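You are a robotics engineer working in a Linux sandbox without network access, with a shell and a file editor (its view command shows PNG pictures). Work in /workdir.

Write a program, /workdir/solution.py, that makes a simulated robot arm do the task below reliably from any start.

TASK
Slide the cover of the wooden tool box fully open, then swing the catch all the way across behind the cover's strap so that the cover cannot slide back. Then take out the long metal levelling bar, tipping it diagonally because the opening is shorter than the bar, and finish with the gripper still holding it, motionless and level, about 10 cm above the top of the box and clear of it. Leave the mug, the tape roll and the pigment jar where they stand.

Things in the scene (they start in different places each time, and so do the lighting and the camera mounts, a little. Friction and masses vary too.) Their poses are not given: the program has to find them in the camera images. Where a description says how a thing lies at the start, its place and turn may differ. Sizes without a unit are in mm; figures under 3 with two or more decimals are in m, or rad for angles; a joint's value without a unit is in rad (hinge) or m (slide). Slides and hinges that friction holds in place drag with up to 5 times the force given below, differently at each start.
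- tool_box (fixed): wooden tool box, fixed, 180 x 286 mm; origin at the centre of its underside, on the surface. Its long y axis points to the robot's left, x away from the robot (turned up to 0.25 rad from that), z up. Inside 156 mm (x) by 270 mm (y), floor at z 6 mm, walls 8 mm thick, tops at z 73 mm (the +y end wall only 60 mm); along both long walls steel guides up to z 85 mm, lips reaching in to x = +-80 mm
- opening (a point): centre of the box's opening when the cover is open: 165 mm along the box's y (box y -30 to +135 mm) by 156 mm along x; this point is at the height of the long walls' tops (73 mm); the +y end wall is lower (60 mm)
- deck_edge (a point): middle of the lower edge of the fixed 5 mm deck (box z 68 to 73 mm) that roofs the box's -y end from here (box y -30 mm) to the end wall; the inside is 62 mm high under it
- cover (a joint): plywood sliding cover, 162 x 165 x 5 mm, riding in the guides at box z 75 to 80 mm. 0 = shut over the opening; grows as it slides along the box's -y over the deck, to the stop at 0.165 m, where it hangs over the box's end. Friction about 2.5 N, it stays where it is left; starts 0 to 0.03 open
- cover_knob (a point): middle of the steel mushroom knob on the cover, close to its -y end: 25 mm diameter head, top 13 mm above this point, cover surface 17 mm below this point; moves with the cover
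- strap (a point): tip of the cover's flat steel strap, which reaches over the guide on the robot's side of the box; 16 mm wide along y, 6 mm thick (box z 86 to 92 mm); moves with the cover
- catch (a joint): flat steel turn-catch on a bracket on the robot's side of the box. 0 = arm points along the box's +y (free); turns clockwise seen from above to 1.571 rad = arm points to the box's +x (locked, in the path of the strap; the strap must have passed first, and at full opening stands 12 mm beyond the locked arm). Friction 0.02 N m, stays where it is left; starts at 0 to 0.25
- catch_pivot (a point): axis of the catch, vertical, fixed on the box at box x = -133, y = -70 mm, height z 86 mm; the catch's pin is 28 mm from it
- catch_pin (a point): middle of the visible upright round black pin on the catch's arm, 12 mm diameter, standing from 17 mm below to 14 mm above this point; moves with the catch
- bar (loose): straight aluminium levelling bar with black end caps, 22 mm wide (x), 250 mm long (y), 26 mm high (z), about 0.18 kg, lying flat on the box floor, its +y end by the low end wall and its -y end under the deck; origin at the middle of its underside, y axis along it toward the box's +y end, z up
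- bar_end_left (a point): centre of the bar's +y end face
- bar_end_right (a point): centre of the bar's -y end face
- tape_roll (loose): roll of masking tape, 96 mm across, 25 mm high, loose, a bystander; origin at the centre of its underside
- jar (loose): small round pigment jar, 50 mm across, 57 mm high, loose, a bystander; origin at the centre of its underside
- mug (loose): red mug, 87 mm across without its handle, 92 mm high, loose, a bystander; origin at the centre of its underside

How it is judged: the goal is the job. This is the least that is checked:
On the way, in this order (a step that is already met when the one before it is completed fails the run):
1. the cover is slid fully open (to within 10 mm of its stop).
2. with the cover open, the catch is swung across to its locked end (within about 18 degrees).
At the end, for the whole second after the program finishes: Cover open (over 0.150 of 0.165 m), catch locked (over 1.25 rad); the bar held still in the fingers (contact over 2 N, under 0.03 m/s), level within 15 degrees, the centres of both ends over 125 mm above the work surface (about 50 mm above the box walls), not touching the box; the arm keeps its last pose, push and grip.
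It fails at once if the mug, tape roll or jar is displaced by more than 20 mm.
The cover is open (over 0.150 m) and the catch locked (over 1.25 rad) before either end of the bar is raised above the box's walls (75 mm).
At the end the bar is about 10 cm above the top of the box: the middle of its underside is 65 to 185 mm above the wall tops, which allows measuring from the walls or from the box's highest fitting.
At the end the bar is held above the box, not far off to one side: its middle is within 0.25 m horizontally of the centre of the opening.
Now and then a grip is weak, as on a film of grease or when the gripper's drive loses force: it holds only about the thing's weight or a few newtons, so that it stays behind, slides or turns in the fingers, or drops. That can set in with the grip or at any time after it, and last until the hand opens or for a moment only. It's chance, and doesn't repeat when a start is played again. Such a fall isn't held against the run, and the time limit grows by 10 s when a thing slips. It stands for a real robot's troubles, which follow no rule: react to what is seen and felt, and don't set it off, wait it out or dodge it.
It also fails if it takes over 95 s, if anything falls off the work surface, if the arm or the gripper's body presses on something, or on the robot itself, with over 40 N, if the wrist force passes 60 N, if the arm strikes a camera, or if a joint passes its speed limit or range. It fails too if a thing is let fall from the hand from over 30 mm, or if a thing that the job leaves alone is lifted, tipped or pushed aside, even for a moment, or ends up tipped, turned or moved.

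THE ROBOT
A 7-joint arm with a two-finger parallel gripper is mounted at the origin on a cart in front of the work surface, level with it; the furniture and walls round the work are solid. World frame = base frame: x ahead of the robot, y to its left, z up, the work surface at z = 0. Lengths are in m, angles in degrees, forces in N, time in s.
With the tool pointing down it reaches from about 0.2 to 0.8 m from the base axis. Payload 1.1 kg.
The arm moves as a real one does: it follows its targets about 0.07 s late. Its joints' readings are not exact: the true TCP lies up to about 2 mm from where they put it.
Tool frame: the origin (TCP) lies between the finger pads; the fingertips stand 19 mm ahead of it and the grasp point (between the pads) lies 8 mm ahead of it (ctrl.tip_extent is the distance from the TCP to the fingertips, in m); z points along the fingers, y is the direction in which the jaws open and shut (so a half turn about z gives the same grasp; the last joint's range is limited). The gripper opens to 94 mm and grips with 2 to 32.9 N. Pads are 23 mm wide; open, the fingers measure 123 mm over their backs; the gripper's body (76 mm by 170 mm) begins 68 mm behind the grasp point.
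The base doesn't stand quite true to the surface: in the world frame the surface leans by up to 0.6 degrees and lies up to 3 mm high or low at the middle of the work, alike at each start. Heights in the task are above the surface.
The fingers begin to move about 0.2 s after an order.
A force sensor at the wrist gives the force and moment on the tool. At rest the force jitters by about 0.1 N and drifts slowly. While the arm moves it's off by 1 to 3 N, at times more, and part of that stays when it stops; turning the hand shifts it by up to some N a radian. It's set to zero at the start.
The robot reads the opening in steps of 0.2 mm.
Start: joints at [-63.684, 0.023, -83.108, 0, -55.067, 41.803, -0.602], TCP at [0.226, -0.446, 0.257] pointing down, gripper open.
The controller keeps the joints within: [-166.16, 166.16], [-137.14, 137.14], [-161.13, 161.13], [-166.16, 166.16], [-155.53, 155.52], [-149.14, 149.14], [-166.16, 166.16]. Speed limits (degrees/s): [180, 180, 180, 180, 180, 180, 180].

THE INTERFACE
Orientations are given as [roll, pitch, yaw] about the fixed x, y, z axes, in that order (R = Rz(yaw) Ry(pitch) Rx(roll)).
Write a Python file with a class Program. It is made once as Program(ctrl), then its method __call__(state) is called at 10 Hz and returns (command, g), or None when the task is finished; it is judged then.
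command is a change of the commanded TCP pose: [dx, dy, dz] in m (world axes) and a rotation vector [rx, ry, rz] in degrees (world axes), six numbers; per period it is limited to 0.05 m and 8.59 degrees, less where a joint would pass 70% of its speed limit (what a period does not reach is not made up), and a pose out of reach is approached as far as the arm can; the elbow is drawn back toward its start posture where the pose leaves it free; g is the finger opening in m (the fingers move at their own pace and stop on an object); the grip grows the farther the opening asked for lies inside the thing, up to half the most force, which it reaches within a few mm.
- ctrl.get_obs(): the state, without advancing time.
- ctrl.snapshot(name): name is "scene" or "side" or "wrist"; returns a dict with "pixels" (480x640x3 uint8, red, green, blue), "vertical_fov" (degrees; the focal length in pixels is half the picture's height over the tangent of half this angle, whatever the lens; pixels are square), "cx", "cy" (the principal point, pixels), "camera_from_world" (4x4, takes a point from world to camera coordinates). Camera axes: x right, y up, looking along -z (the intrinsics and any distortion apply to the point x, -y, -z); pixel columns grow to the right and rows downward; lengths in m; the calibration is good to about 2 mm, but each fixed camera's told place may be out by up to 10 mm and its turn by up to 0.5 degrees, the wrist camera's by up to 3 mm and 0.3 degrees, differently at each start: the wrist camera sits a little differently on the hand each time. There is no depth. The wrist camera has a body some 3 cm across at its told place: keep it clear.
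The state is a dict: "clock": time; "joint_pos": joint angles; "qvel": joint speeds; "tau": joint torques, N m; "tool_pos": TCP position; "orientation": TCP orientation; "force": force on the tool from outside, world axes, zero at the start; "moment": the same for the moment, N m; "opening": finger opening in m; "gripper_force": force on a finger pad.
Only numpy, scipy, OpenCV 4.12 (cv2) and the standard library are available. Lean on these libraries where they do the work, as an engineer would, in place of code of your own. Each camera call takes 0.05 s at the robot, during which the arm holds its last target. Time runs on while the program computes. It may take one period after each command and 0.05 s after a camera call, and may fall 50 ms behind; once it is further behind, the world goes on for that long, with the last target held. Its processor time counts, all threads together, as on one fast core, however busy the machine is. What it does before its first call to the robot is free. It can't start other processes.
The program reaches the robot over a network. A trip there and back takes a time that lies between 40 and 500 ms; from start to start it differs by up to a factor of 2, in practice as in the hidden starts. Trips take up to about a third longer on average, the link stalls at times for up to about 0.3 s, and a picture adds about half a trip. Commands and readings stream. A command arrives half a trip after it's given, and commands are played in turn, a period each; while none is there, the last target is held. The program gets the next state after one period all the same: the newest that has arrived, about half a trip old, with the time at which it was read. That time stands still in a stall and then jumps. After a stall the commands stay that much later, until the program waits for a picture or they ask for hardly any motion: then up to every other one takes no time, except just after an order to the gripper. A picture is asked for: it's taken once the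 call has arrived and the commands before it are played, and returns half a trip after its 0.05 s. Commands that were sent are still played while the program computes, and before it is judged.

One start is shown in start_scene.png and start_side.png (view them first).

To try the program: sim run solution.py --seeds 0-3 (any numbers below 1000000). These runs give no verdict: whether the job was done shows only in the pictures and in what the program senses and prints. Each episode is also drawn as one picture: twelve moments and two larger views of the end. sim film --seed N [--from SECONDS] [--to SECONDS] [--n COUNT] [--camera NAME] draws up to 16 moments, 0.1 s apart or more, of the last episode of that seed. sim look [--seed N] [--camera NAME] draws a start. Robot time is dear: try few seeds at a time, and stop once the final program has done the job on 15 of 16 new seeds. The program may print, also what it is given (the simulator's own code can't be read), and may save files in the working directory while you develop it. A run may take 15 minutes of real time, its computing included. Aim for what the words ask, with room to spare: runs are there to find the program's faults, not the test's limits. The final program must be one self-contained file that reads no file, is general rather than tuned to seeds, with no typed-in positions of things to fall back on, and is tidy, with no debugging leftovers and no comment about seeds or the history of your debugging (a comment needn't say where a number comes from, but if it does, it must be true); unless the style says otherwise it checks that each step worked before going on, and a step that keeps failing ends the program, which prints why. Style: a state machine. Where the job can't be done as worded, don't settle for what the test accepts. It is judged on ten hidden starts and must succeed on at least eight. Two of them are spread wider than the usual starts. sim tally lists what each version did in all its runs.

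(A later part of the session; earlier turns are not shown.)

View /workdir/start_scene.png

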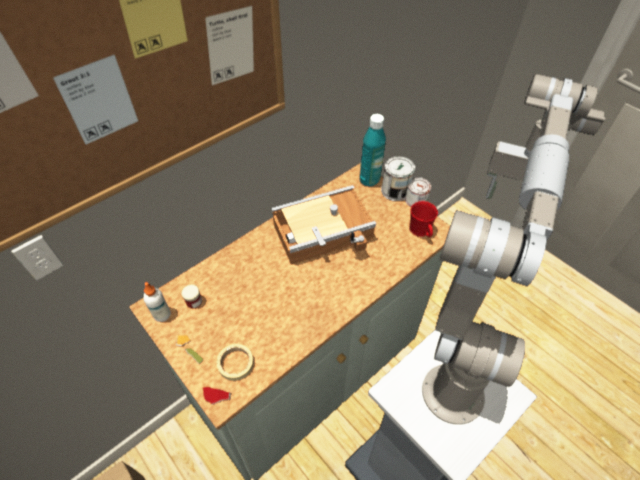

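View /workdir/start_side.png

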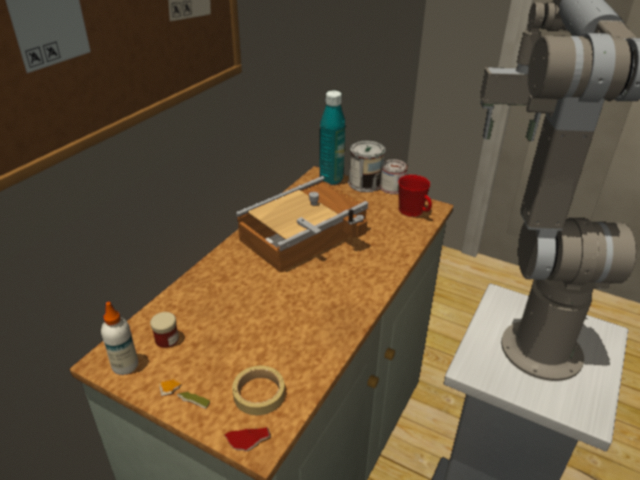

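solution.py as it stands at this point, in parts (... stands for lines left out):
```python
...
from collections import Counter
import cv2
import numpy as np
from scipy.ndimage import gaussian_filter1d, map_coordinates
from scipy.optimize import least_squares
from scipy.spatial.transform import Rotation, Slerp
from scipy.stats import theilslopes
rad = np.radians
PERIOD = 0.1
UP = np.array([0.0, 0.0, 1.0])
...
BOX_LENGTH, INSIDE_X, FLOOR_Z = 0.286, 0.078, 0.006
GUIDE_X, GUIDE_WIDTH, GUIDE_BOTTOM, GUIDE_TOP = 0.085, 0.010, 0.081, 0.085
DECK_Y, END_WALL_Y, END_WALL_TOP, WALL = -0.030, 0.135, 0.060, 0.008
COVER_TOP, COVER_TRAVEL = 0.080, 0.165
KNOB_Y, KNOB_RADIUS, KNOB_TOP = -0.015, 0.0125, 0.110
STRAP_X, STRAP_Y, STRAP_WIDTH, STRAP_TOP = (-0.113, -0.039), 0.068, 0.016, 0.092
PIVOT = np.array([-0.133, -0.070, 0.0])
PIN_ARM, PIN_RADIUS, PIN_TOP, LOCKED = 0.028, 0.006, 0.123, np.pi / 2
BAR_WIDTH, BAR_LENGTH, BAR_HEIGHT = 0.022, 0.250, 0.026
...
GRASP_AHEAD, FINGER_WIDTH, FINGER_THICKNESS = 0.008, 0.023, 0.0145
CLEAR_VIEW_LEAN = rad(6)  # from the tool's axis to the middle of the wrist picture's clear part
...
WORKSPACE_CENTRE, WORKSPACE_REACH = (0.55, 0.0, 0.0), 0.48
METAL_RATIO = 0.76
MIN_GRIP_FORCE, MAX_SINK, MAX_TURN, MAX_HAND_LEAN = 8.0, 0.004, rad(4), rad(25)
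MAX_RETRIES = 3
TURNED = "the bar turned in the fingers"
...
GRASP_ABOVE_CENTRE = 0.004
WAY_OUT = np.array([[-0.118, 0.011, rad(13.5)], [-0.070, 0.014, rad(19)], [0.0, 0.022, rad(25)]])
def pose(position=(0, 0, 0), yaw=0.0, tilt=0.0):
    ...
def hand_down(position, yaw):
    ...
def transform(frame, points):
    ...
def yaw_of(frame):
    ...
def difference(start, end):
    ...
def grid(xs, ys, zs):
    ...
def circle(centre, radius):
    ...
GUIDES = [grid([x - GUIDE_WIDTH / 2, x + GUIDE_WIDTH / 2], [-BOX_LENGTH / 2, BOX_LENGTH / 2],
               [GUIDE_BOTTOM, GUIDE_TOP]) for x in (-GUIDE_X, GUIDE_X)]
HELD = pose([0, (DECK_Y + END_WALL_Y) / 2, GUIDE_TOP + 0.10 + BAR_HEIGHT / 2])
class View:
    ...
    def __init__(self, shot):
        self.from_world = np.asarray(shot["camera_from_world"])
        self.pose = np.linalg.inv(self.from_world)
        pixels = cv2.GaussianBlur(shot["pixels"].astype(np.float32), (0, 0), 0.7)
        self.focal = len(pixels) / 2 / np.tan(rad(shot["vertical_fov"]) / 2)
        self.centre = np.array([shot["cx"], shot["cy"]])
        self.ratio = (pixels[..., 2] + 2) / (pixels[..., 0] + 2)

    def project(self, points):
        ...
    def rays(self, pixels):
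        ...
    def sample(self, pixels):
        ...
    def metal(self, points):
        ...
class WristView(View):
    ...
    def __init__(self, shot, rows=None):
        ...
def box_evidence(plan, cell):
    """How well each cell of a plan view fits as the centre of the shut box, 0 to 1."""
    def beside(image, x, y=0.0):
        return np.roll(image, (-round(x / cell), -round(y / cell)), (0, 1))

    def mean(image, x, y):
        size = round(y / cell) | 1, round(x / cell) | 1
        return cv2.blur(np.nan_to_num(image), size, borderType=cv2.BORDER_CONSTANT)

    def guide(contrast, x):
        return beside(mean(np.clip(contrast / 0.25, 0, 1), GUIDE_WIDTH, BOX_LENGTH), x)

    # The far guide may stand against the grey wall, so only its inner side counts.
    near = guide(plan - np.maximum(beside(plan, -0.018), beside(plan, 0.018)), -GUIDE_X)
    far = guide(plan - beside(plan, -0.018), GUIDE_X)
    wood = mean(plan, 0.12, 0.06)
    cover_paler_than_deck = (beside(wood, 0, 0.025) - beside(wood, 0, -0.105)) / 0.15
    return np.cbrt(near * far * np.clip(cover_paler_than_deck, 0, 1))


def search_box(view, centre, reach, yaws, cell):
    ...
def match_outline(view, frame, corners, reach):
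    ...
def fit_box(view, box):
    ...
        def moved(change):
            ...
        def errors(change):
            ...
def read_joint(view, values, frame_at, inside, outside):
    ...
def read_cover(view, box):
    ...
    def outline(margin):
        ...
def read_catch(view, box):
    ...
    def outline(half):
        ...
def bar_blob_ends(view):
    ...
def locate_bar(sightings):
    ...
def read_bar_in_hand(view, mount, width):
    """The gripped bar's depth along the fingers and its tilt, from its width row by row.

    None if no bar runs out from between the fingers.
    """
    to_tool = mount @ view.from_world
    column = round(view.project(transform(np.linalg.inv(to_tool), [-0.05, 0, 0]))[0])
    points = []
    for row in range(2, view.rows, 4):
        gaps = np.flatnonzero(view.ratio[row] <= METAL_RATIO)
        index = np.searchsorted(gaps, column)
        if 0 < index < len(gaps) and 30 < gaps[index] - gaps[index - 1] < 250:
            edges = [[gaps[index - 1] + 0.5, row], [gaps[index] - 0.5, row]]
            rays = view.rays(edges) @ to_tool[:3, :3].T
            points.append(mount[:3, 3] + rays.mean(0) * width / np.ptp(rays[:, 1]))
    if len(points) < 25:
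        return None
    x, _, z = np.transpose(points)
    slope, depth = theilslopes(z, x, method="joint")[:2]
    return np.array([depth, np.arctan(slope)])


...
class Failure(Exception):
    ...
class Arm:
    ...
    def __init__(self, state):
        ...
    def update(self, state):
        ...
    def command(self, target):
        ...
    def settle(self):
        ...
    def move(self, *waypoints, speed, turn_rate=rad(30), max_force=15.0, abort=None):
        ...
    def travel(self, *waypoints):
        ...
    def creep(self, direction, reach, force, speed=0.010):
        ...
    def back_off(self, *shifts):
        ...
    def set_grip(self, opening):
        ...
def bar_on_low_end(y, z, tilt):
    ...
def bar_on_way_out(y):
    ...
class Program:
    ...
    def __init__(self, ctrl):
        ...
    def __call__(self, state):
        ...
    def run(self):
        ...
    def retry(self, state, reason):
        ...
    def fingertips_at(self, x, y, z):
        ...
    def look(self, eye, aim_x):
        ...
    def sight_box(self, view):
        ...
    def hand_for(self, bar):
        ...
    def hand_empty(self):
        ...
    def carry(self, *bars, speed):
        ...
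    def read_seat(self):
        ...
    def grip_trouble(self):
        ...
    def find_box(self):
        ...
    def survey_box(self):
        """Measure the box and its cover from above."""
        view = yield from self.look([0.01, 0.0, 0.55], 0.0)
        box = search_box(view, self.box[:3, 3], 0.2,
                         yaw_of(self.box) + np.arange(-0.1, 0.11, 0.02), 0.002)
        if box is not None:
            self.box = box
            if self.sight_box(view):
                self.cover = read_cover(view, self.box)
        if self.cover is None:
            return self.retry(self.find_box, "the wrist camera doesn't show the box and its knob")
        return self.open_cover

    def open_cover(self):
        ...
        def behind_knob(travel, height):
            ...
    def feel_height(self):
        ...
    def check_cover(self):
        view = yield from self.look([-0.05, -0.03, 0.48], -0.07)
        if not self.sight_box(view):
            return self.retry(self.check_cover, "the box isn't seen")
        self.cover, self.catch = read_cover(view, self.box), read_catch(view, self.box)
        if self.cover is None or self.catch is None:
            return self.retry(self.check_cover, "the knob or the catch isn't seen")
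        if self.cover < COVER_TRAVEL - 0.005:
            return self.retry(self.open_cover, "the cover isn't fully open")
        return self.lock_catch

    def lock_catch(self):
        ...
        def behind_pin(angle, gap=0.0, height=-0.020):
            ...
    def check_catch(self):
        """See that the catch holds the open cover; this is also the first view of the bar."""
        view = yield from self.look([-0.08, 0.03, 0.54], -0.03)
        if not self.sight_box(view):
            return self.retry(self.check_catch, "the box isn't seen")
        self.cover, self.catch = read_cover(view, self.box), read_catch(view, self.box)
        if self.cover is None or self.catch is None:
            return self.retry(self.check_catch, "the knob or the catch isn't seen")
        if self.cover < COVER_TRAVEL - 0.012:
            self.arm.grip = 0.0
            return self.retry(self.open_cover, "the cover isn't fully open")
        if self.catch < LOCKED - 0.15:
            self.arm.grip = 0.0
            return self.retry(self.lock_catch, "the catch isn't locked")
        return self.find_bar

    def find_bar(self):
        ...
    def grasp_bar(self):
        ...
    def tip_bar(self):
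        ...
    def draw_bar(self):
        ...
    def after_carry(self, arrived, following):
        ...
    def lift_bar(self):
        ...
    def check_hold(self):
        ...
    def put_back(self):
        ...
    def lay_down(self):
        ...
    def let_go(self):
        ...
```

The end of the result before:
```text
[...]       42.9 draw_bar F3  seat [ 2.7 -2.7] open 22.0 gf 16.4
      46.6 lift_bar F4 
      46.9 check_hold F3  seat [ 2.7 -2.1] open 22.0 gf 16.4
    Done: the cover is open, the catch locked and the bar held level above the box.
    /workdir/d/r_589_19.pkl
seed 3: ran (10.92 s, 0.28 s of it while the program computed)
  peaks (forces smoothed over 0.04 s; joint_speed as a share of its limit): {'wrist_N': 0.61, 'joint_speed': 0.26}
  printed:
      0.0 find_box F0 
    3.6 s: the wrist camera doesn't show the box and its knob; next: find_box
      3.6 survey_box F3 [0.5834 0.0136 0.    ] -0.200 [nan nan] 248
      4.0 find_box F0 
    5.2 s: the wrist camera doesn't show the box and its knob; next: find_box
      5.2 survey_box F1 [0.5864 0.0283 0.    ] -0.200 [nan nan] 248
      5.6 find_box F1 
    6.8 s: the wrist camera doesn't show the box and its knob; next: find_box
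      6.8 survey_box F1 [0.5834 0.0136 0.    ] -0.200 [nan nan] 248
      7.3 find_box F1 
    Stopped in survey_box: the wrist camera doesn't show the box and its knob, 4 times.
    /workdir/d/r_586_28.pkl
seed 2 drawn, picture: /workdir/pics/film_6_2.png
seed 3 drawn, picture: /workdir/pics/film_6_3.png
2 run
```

```bash
cd /workdir; cat > show.py <<'E'
import pickle,sys
from solution import *
sh,l,b,m=pickle.load(open(sys.argv[1],'rb'))
idx=eval(sys.argv[2]) if len(sys.argv)>2 else range(len(sh))
w=[]
for i in idx:
    n,s=sh[i];im=s['pixels'][...,::-1].copy()
    if n=='wrist':
        v=WristView(s,480);cs=cv2.findContours((v.ratio>METAL_RATIO).astype(np.uint8),cv2.RETR_LIST,1)[0];cv2.drawContours(im,cs,-1,(255,255,0))
    cv2.putText(im,str(i),(5,470),0,1,(0,255,0),2);w.append(im)
while len(w)%3:w.append(w[0]*0)
cv2.imwrite('m.png',np.vstack([np.hstack(w[i:i+3]) for i in range(0,len(w),3)]))
E
python3 show.py d/r_586_28.pkl 'range(3)'; cp m.png m2.png;python3 show.py d/r_589_19.pkl 'range(2,12)'
```

View /workdir/m2.png

View /workdir/m.png

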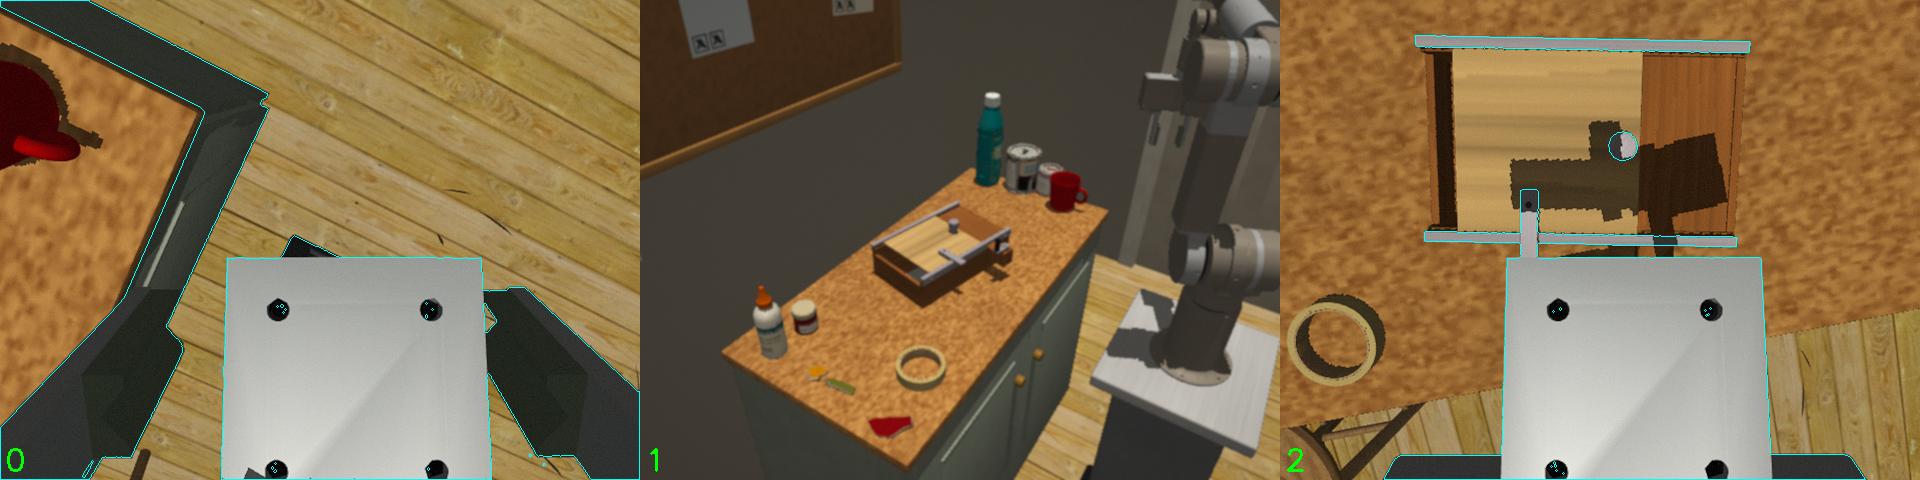

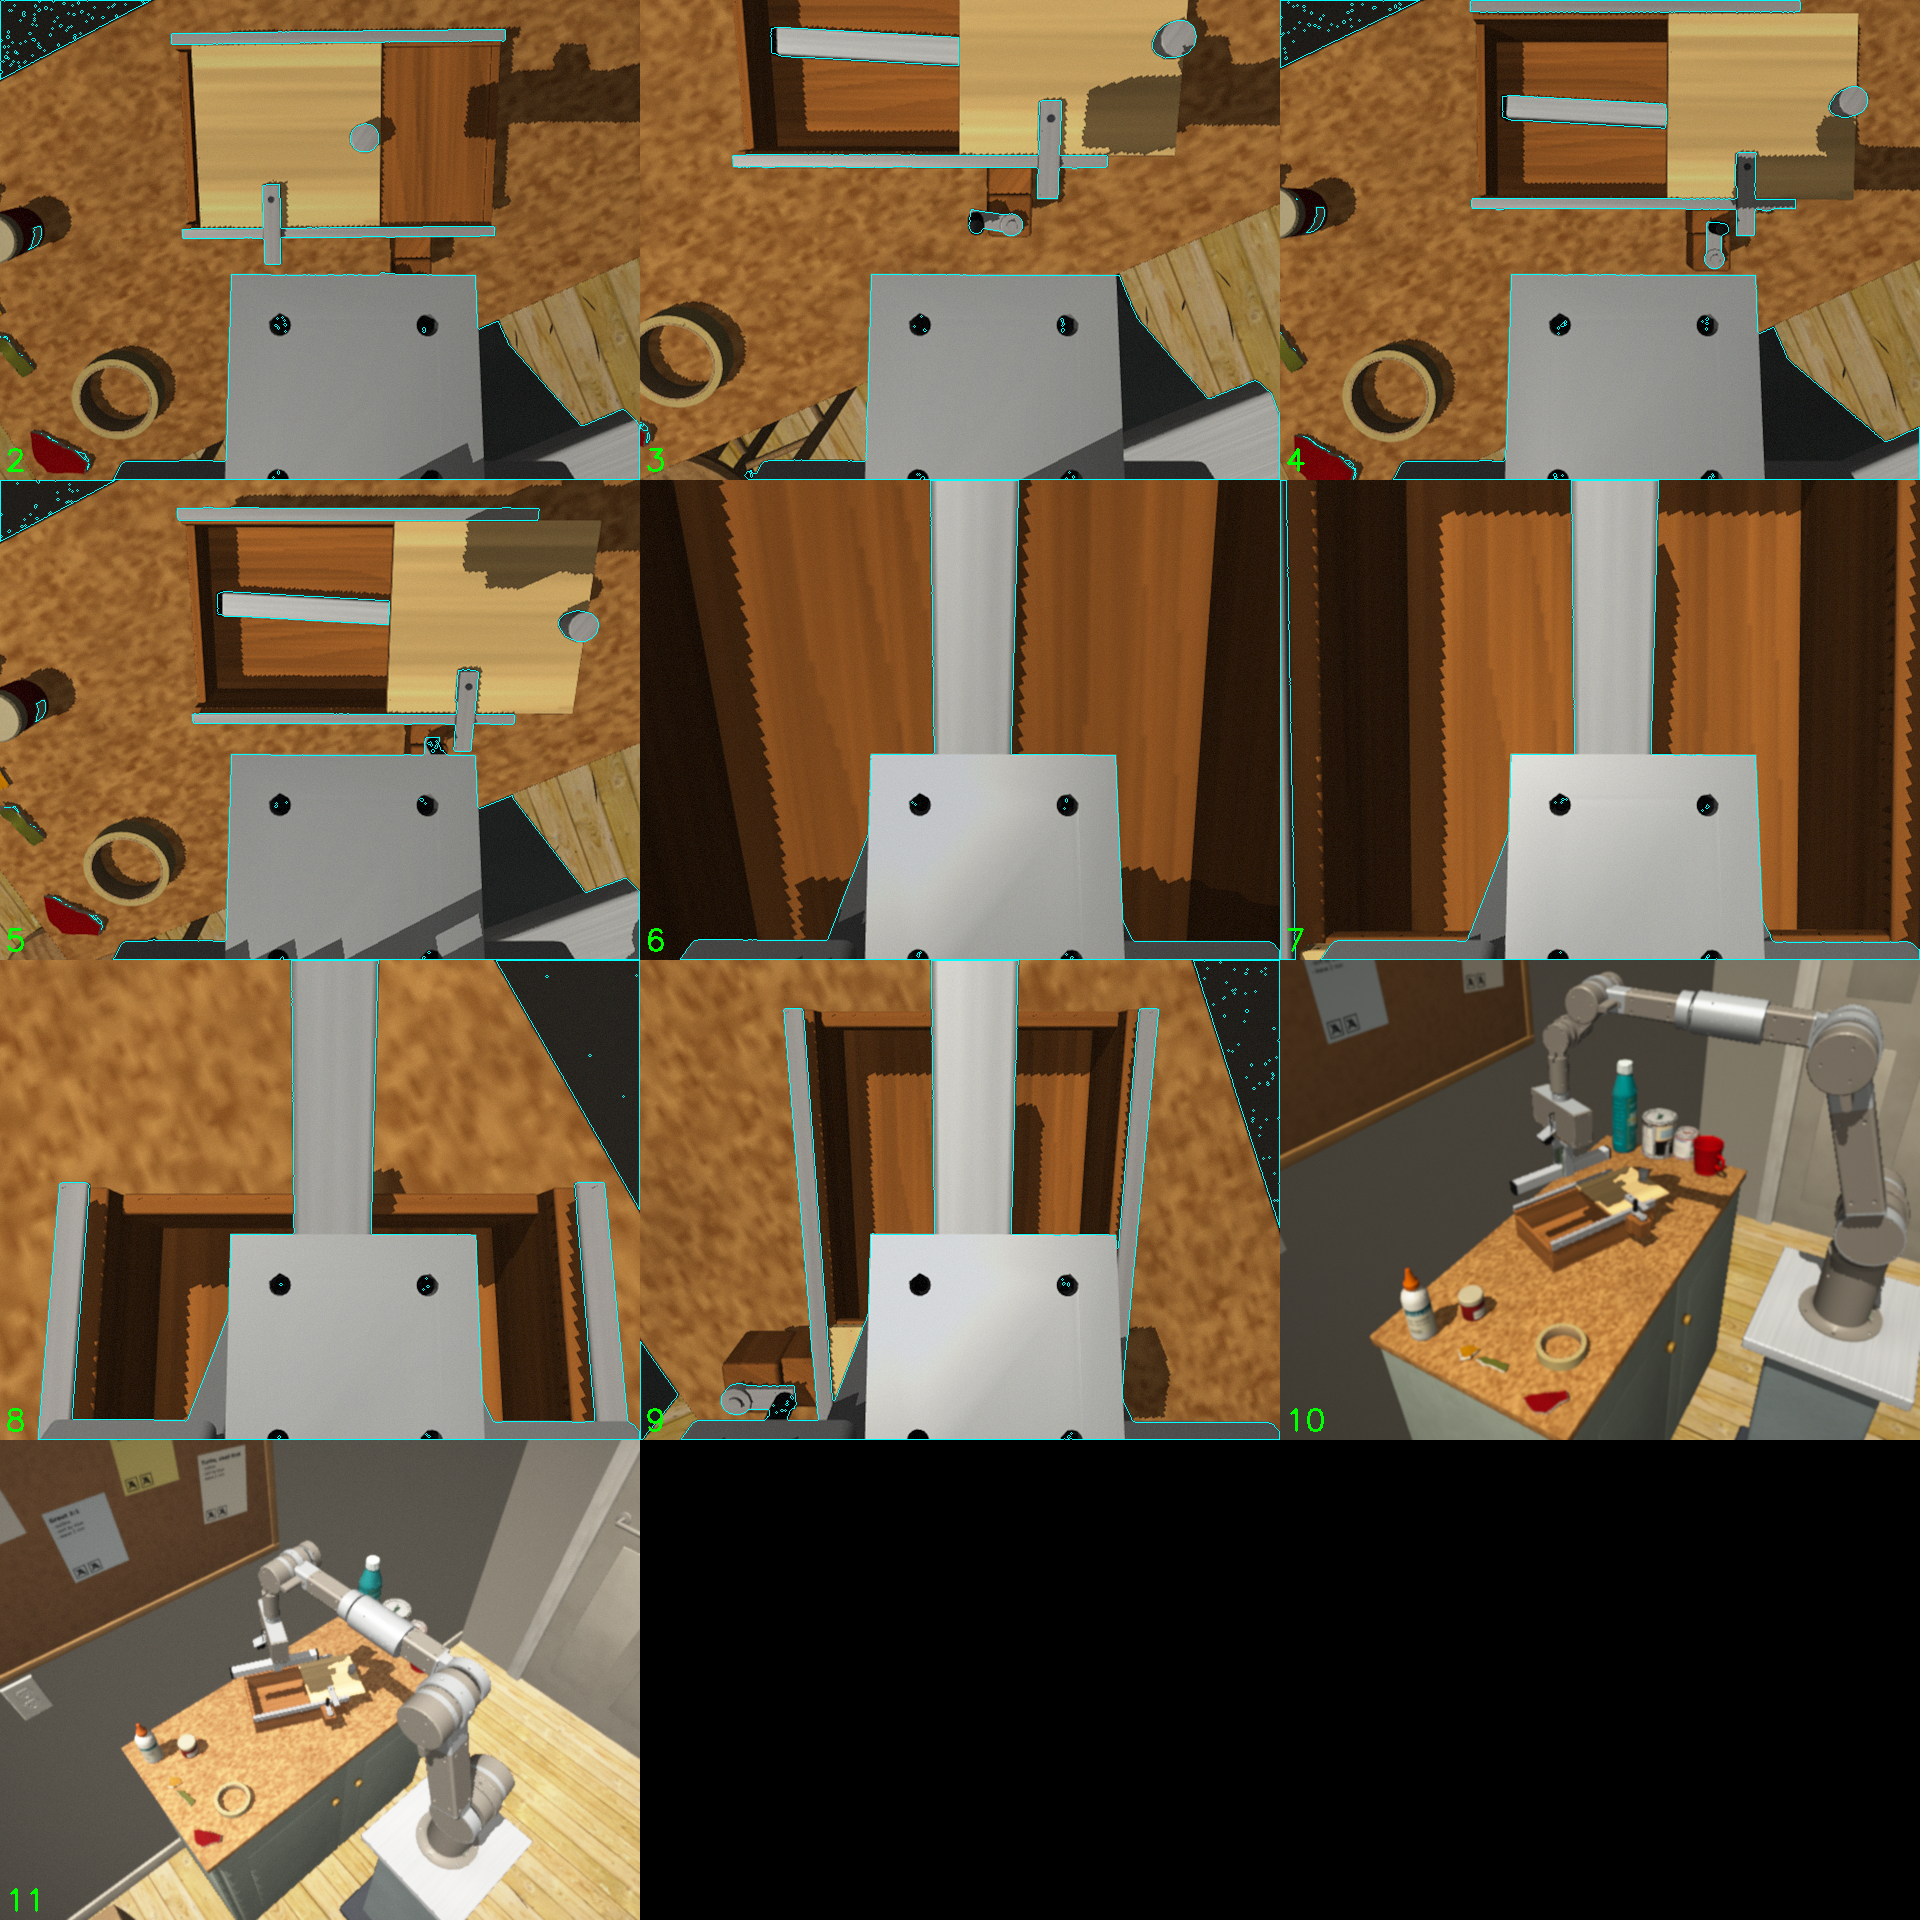

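```bash
cd /workdir; python3 - <<'E'
s=open('solution.py').read()
def rep(a,b):
    global s
    assert s.count(a)==1,a
    s=s.replace(a,b)
rep('plan - np.maximum(','plan - np.fmax(')
rep('[0.01, 0.0, 0.55], 0.0)','[0.0, 0.0, 0.56], -0.012)')
rep('[-0.05, -0.03, 0.48], -0.07)','[-0.05, -0.03, 0.48], -0.075)')
rep('[-0.08, 0.03, 0.54], -0.03)','[-0.08, 0.03, 0.55], -0.045)')
rep('''(pixels[..., 0] + 2)
''','''(pixels[..., 0] + 2)
        self.warmth = pixels[..., 0] - pixels[..., 2]
''')
a=s.index('    points = []\n    for row');b=s.index('            rays = view.rays(edges)')
s=s[:a]+'''
    def edge(row, near, outward):
        """The edge to a fraction of a pixel, from how much of the pixels round it is bar."""
        warmth = view.warmth[row, near + outward * np.arange(-5, 5)]
        bar, backdrop = warmth[:2].mean(), warmth[-2:].mean()
        covered = np.sum(backdrop - warmth[2:-2]) / max(backdrop - bar, 1.0)
        return near + outward * (np.clip(covered, 0, 6) - 3.5), row

    points = []
    for row in range(1, view.rows, 2):
        gaps = np.flatnonzero(view.ratio[row, 6:-6] <= METAL_RATIO) + 6
        index = np.searchsorted(gaps, column)
        if 0 < index < len(gaps) and 30 < gaps[index] - gaps[index - 1] < 250:
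            edges = [edge(row, gaps[index - 1], -1), edge(row, gaps[index], 1)]
'''+s[b:]
rep('len(points) < 25','len(points) < 50')
open('solution.py','w').write(s)
E
cat > a4.py <<'E'
import pickle,sys
from solution import *
np.set_printoptions(precision=1,suppress=True,linewidth=200)
sh,l,b,m=pickle.load(open(sys.argv[1],'rb'));B=np.linalg.inv(b)
for n,s in sh[6:]:
    if n=='wrist':
        r=read_bar_in_hand(WristView(s,245),m,.022);print(None if r is None else r*[1e3,57.3])
for t,s,T in l:
    if t in sys.argv[2:]: print(t,round(s['clock'],2),(B@T)[:3,3]*1e3,(B@np.r_[s['tool_pos'],1])[:3]*1e3,s['orientation'],B[:3,:3]@s['force'],B[:3,:3]@s['moment']*100,round(s['opening']*1e3,1),round(s['gripper_force'],1))
E
python3 a4.py d/r_589_19.pkl grasp_bar tip_bar | awk 'NR<5||NR>28'
```

```text
[ 1.8 -0.1]
[ 1.5 -1.6]
[ 1.8 -1.7]
[ 1.2 -2.1]
grasp_bar 34.47 [  2.6  -0.4 116.7] [  2.9  -0.6 118.1] [ 180.     0.2 -118.2] [-0.2  0.3 -0.2] [-1.9 -1.2 -0.7] 54.1 0.0
grasp_bar 34.58 [  2.6  -0.4 115.6] [  3.1  -0.6 118.1] [-180.     0.2 -118.2] [-0.5  0.4 -0.1] [-1.5 -1.5 -1.2] 54.1 0.0
grasp_bar 34.68 [  2.6  -0.4 114. ] [  3.3  -0.7 118.1] [-179.9    0.2 -118.2] [-0.4  0.1 -0.3] [-1.1 -1.7  0.4] 54.1 0.0
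grasp_bar 34.78 [  2.6  -0.4 111.7] [  3.4  -0.6 118.1] [-179.9    0.2 -118.2] [-0.3 -0.1 -0.1] [-1.8 -0.5  0.6] 54.1 0.0
grasp_bar 34.88 [  2.6  -0.4 108.8] [  3.7  -0.5 117.3] [-179.9    0.2 -118.2] [-0.6 -0.2  0.1] [-1.4 -1.2  1.4] 54.1 0.0
grasp_bar 34.98 [  2.6  -0.4 105.3] [  3.9  -0.4 116.1] [-179.9    0.2 -118.2] [-0.9  0.4 -0. ] [-1.6 -3.1  0.1] 54.1 0.0
grasp_bar 35.07 [  2.6  -0.4 101.4] [  3.3  -0.7 114. ] [-180.     0.1 -118.2] [-0.6 -0.3 -0.6] [-2.1 -1.3  0.2] 54.1 0.0
grasp_bar 35.18 [ 2.6 -0.4 97. ] [  2.5  -1.1 110.4] [ 179.9    0.1 -118.2] [-0.7  0.2 -0.6] [-2.6  0.4  0.2] 54.1 0.0
grasp_bar 35.28 [ 2.6 -0.4 92.3] [  2.7  -1.  107.1] [ 180.     0.1 -118.2] [ 0.2 -0.2  0.4] [-0.7 -1.3 -0.5] 54.1 0.0
grasp_bar 35.38 [ 2.6 -0.4 87.3] [  2.9  -1.  103.3] [ 180.     0.1 -118.2] [-0.9  0.5  0.6] [-2.4 -2.5  0. ] 54.1 0.0
grasp_bar 35.48 [ 2.6 -0.4 82.1] [ 2.9 -0.9 99.4] [ 180.     0.1 -118.2] [-0.9  0.1 -0. ] [-0.9 -1.1 -0.7] 54.1 0.0
grasp_bar 35.56 [ 2.6 -0.4 76.7] [ 2.9 -0.9 95.6] [ 180.     0.1 -118.2] [-1.   0.  -0.1] [-2.2 -3.3 -1.5] 54.1 0.0
grasp_bar 35.67 [ 2.6 -0.4 71.3] [ 3.  -0.9 90.3] [ 180.     0.1 -118.2] [-0.2  0.5 -0. ] [-0.6 -0.5 -0.6] 54.1 0.0
grasp_bar 35.77 [ 2.6 -0.4 65.9] [ 3.  -0.9 85.1] [ 180.     0.1 -118.2] [-0.1  0.2 -0.2] [-1.4 -1.  -0.2] 54.1 0.0
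grasp_bar 35.88 [ 2.6 -0.4 60.7] [ 3.  -0.9 79.4] [ 180.     0.1 -118.2] [-0.2  0.7  0. ] [-0.8 -0.6  0.4] 54.1 0.0
grasp_bar 35.98 [ 2.6 -0.4 55.7] [ 3.  -0.9 73.5] [-180.     0.1 -118.2] [-0.3  0.2  0.2] [-1.1 -2.4 -0.5] 54.1 0.0
grasp_bar 36.08 [ 2.6 -0.4 51. ] [ 3.  -0.9 68.6] [-180.     0.1 -118.2] [-0.8  0.3 -0.5] [-2.  -1.5  1.4] 54.1 0.0
grasp_bar 36.17 [ 2.6 -0.4 46.6] [ 3.  -0.9 63.3] [-180.     0.1 -118.2] [-1.1  0.9 -0.3] [-2.  -1.9 -1.1] 54.1 0.0
grasp_bar 36.28 [ 2.6 -0.4 42.7] [ 3.  -0.9 57.8] [-180.     0.1 -118.2] [-1.4  0.6 -0.3] [-1.4 -0.7 -0.7] 54.1 0.0
grasp_bar 36.38 [ 2.6 -0.4 39.2] [ 3.  -0.9 53.4] [-180.     0.1 -118.2] [-1.2  0.3  0.2] [-1.9 -1.3  0.6] 54.1 0.0
grasp_bar 36.48 [ 2.6 -0.4 36.3] [ 3.  -0.9 48.5] [ 180.     0.1 -118.2] [-0.7 -0.6  0.3] [-1.9 -2.6 -0.1] 54.1 0.0
grasp_bar 36.58 [ 2.6 -0.4 34. ] [ 3.  -0.9 44.5] [-180.     0.1 -118.2] [-0.1  0.4  0.1] [-1.9 -1.4 -0. ] 54.1 0.0
grasp_bar 36.68 [ 2.6 -0.4 32.4] [ 3.  -0.9 40.9] [ 180.     0.1 -118.2] [-0.7 -0.3  0.1] [-1.7 -0.4  0.8] 54.1 0.0
grasp_bar 36.77 [ 2.6 -0.4 31.3] [ 3.  -0.9 38.1] [-180.     0.1 -118.2] [-0.2  0.4 -0.2] [-0.9 -0.8  0.4] 54.1 0.0
grasp_bar 36.88 [ 2.6 -0.4 31. ] [ 3.  -0.9 35.4] [-180.     0.1 -118.2] [ 0.2  0.2 -0.2] [-2.2 -2.4 -0.7] 54.1 0.0
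grasp_bar 36.98 [ 2.6 -0.4 31. ] [ 3.  -0.9 33.6] [-180.     0.1 -118.2] [-0.4  0.4 -0.1] [-1.6 -0.9 -0. ] 54.1 0.0
grasp_bar 37.08 [ 2.6 -0.4 31. ] [ 3.  -0.9 32.4] [-180.     0.1 -118.2] [-0.1  0.5  0.1] [-1.3 -1.8 -0.6] 54.1 0.0
grasp_bar 37.18 [ 2.6 -0.4 31. ] [ 3.  -0.9 31.9] [-180.     0.1 -118.2] [-0.1  0.2 -0.1] [-2.4 -0.8 -1. ] 54.1 0.0
grasp_bar 37.27 [ 2.6 -0.4 31. ] [ 3.1 -0.9 31.8] [-180.     0.1 -118.2] [-0.3  0.5 -0. ] [-1.4 -0.2 -0.7] 54.1 0.0
grasp_bar 37.38 [ 2.6 -0.4 31. ] [ 3.1 -0.9 31.8] [-180.     0.1 -118.2] [-0.4  0.6  0. ] [-2.1 -0.9  0.2] 54.1 0.0
grasp_bar 37.47 [ 2.6 -0.4 31. ] [ 3.1 -0.9 31.8] [-180.     0.1 -118.2] [-0.4  0.4 -0.1] [-2.  -2.2  0. ] 54.1 0.0
grasp_bar 37.58 [ 2.6 -0.4 31. ] [ 3.2 -0.8 31.8] [-180.     0.1 -118.2] [-0.1  0.5  0.2] [-2.3 -1.9 -0.2] 54.1 0.0
grasp_bar 37.59 [ 2.6 -0.4 31. ] [ 3.2 -0.8 31.8] [-180.     0.1 -118.2] [-0.3  0.3  0.2] [-1.4  0.2 -0.9] 54.1 0.0
grasp_bar 37.59 [ 2.6 -0.4 31. ] [ 3.2 -0.8 31.8] [-180.     0.1 -118.2] [-0.3  0.3  0.2] [-1.4  0.2 -0.9] 54.1 0.0
grasp_bar 37.88 [ 2.6 -0.4 31. ] [ 3.4 -0.7 31.9] [-179.9    0.1 -118.2] [-0.7  0.9  3.9] [11.8 16.7  1.8] 22.0 16.4
grasp_bar 37.98 [ 2.6 -0.4 31. ] [ 3.4 -0.7 31.9] [-179.9    0.1 -118.2] [-0.5  0.6  2.3] [3.6 8.8 2.1] 22.0 16.4
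grasp_bar 38.08 [ 2.6 -0.4 31. ] [ 3.4 -0.7 31.9] [-179.9    0.1 -118.2] [-0.5  0.5  2.2] [3.6 9.6 1.1] 22.0 16.4
tip_bar 38.17 [ 2.6 -0.4 31.5] [ 3.4 -0.7 31.9] [-179.9    0.1 -118.2] [-0.4  0.5  2.1] [3.4 8.3 2. ] 22.0 16.4
tip_bar 38.61 [ 2.6 -0.5 32.9] [ 3.4 -0.7 31.9] [-179.9    0.2 -118.2] [0.6 1.2 3.2] [ 15.6 -13.3   1.1] 22.0 16.4
tip_bar 38.72 [ 2.6 -0.6 35.2] [ 3.4 -0.7 31.9] [-179.9    0.2 -118.2] [0.8 1.1 3.5] [ 16.  -15.9   1.3] 22.0 16.4
tip_bar 38.82 [ 2.6 -0.8 38.2] [ 3.4 -0.7 31.9] [-179.9    0.2 -118.1] [0.4 1.2 4.5] [ 13.2 -11.3  -9.2] 22.0 16.4
tip_bar 38.92 [ 2.6 -1.  41.8] [ 3.1 -0.4 31.8] [-180.     0.3 -117.7] [ 0.4 -2.1  8. ] [-44.2  -3.9  -7.5] 22.0 16.4
tip_bar 39.02 [ 2.6 -1.2 45.7] [ 2.6  0.1 31.8] [ 179.9    0.9 -117.4] [ 0.6 -0.1  2.1] [-32.4 -13.4  -0.1] 22.0 16.4
tip_bar 39.12 [ 2.6 -1.5 49.8] [ 0.4 -0.  33.1] [ 179.6    2.2 -117.2] [ 0.2  0.6 -1.4] [-32.5  -6.2   6.2] 22.0 16.4
tip_bar 39.23 [ 2.6 -1.7 53.7] [ 0.4 -0.6 37.5] [ 179.6    3.8 -117.1] [-0.5  0.1 -2.6] [-8.4 -0.9 -0.2] 22.0 16.4
tip_bar 39.32 [ 2.6 -1.9 57.3] [ 1.2 -1.1 42.4] [ 179.7    5.3 -116.8] [-0.2 -0.2 -2.4] [-11.4  -2.4   0.1] 22.0 16.4
tip_bar 39.42 [ 2.6 -2.1 60.3] [ 1.6 -1.5 47. ] [ 179.7    6.9 -116.5] [-0.4  0.2 -2.3] [-14.4  -2.    1.5] 22.0 16.4
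tip_bar 39.51 [ 2.6 -2.2 62.6] [ 1.5 -1.9 50.7] [ 179.7    8.4 -116.2] [-0.4 -0.1 -2.4] [-17.   -2.1   0.1] 22.0 16.4
tip_bar 39.61 [ 2.6 -2.3 64. ] [ 1.6 -2.2 54.4] [ 179.7    9.9 -115.9] [-0.8 -0.2 -2.5] [-19.5  -0.9   0.1] 22.0 16.4
tip_bar 39.73 [ 2.6 -2.3 64.5] [ 1.9 -2.4 58.6] [ 179.8   11.4 -115.5] [-0.2  0.2 -2.4] [-21.7  -0.9   0.1] 22.0 16.4
tip_bar 39.83 [ 2.6 -2.3 64.5] [ 2.4 -2.6 61.8] [ 179.9   12.5 -115.3] [-0.7  0.2 -2.3] [-25.3  -1.2  -0. ] 22.0 16.4
tip_bar 39.92 [ 2.6 -2.3 64.5] [ 2.7 -2.8 64. ] [ 179.9   13.2 -115.2] [-0.9 -0.1 -2.3] [-25.5  -1.1   0.8] 22.0 16.4
tip_bar 40.02 [ 2.6 -2.3 64.5] [ 2.9 -3.  65. ] [ 180.    13.5 -115.2] [-0.7 -0.3 -2.1] [-25.6  -1.6  -0.2] 22.0 16.4
```

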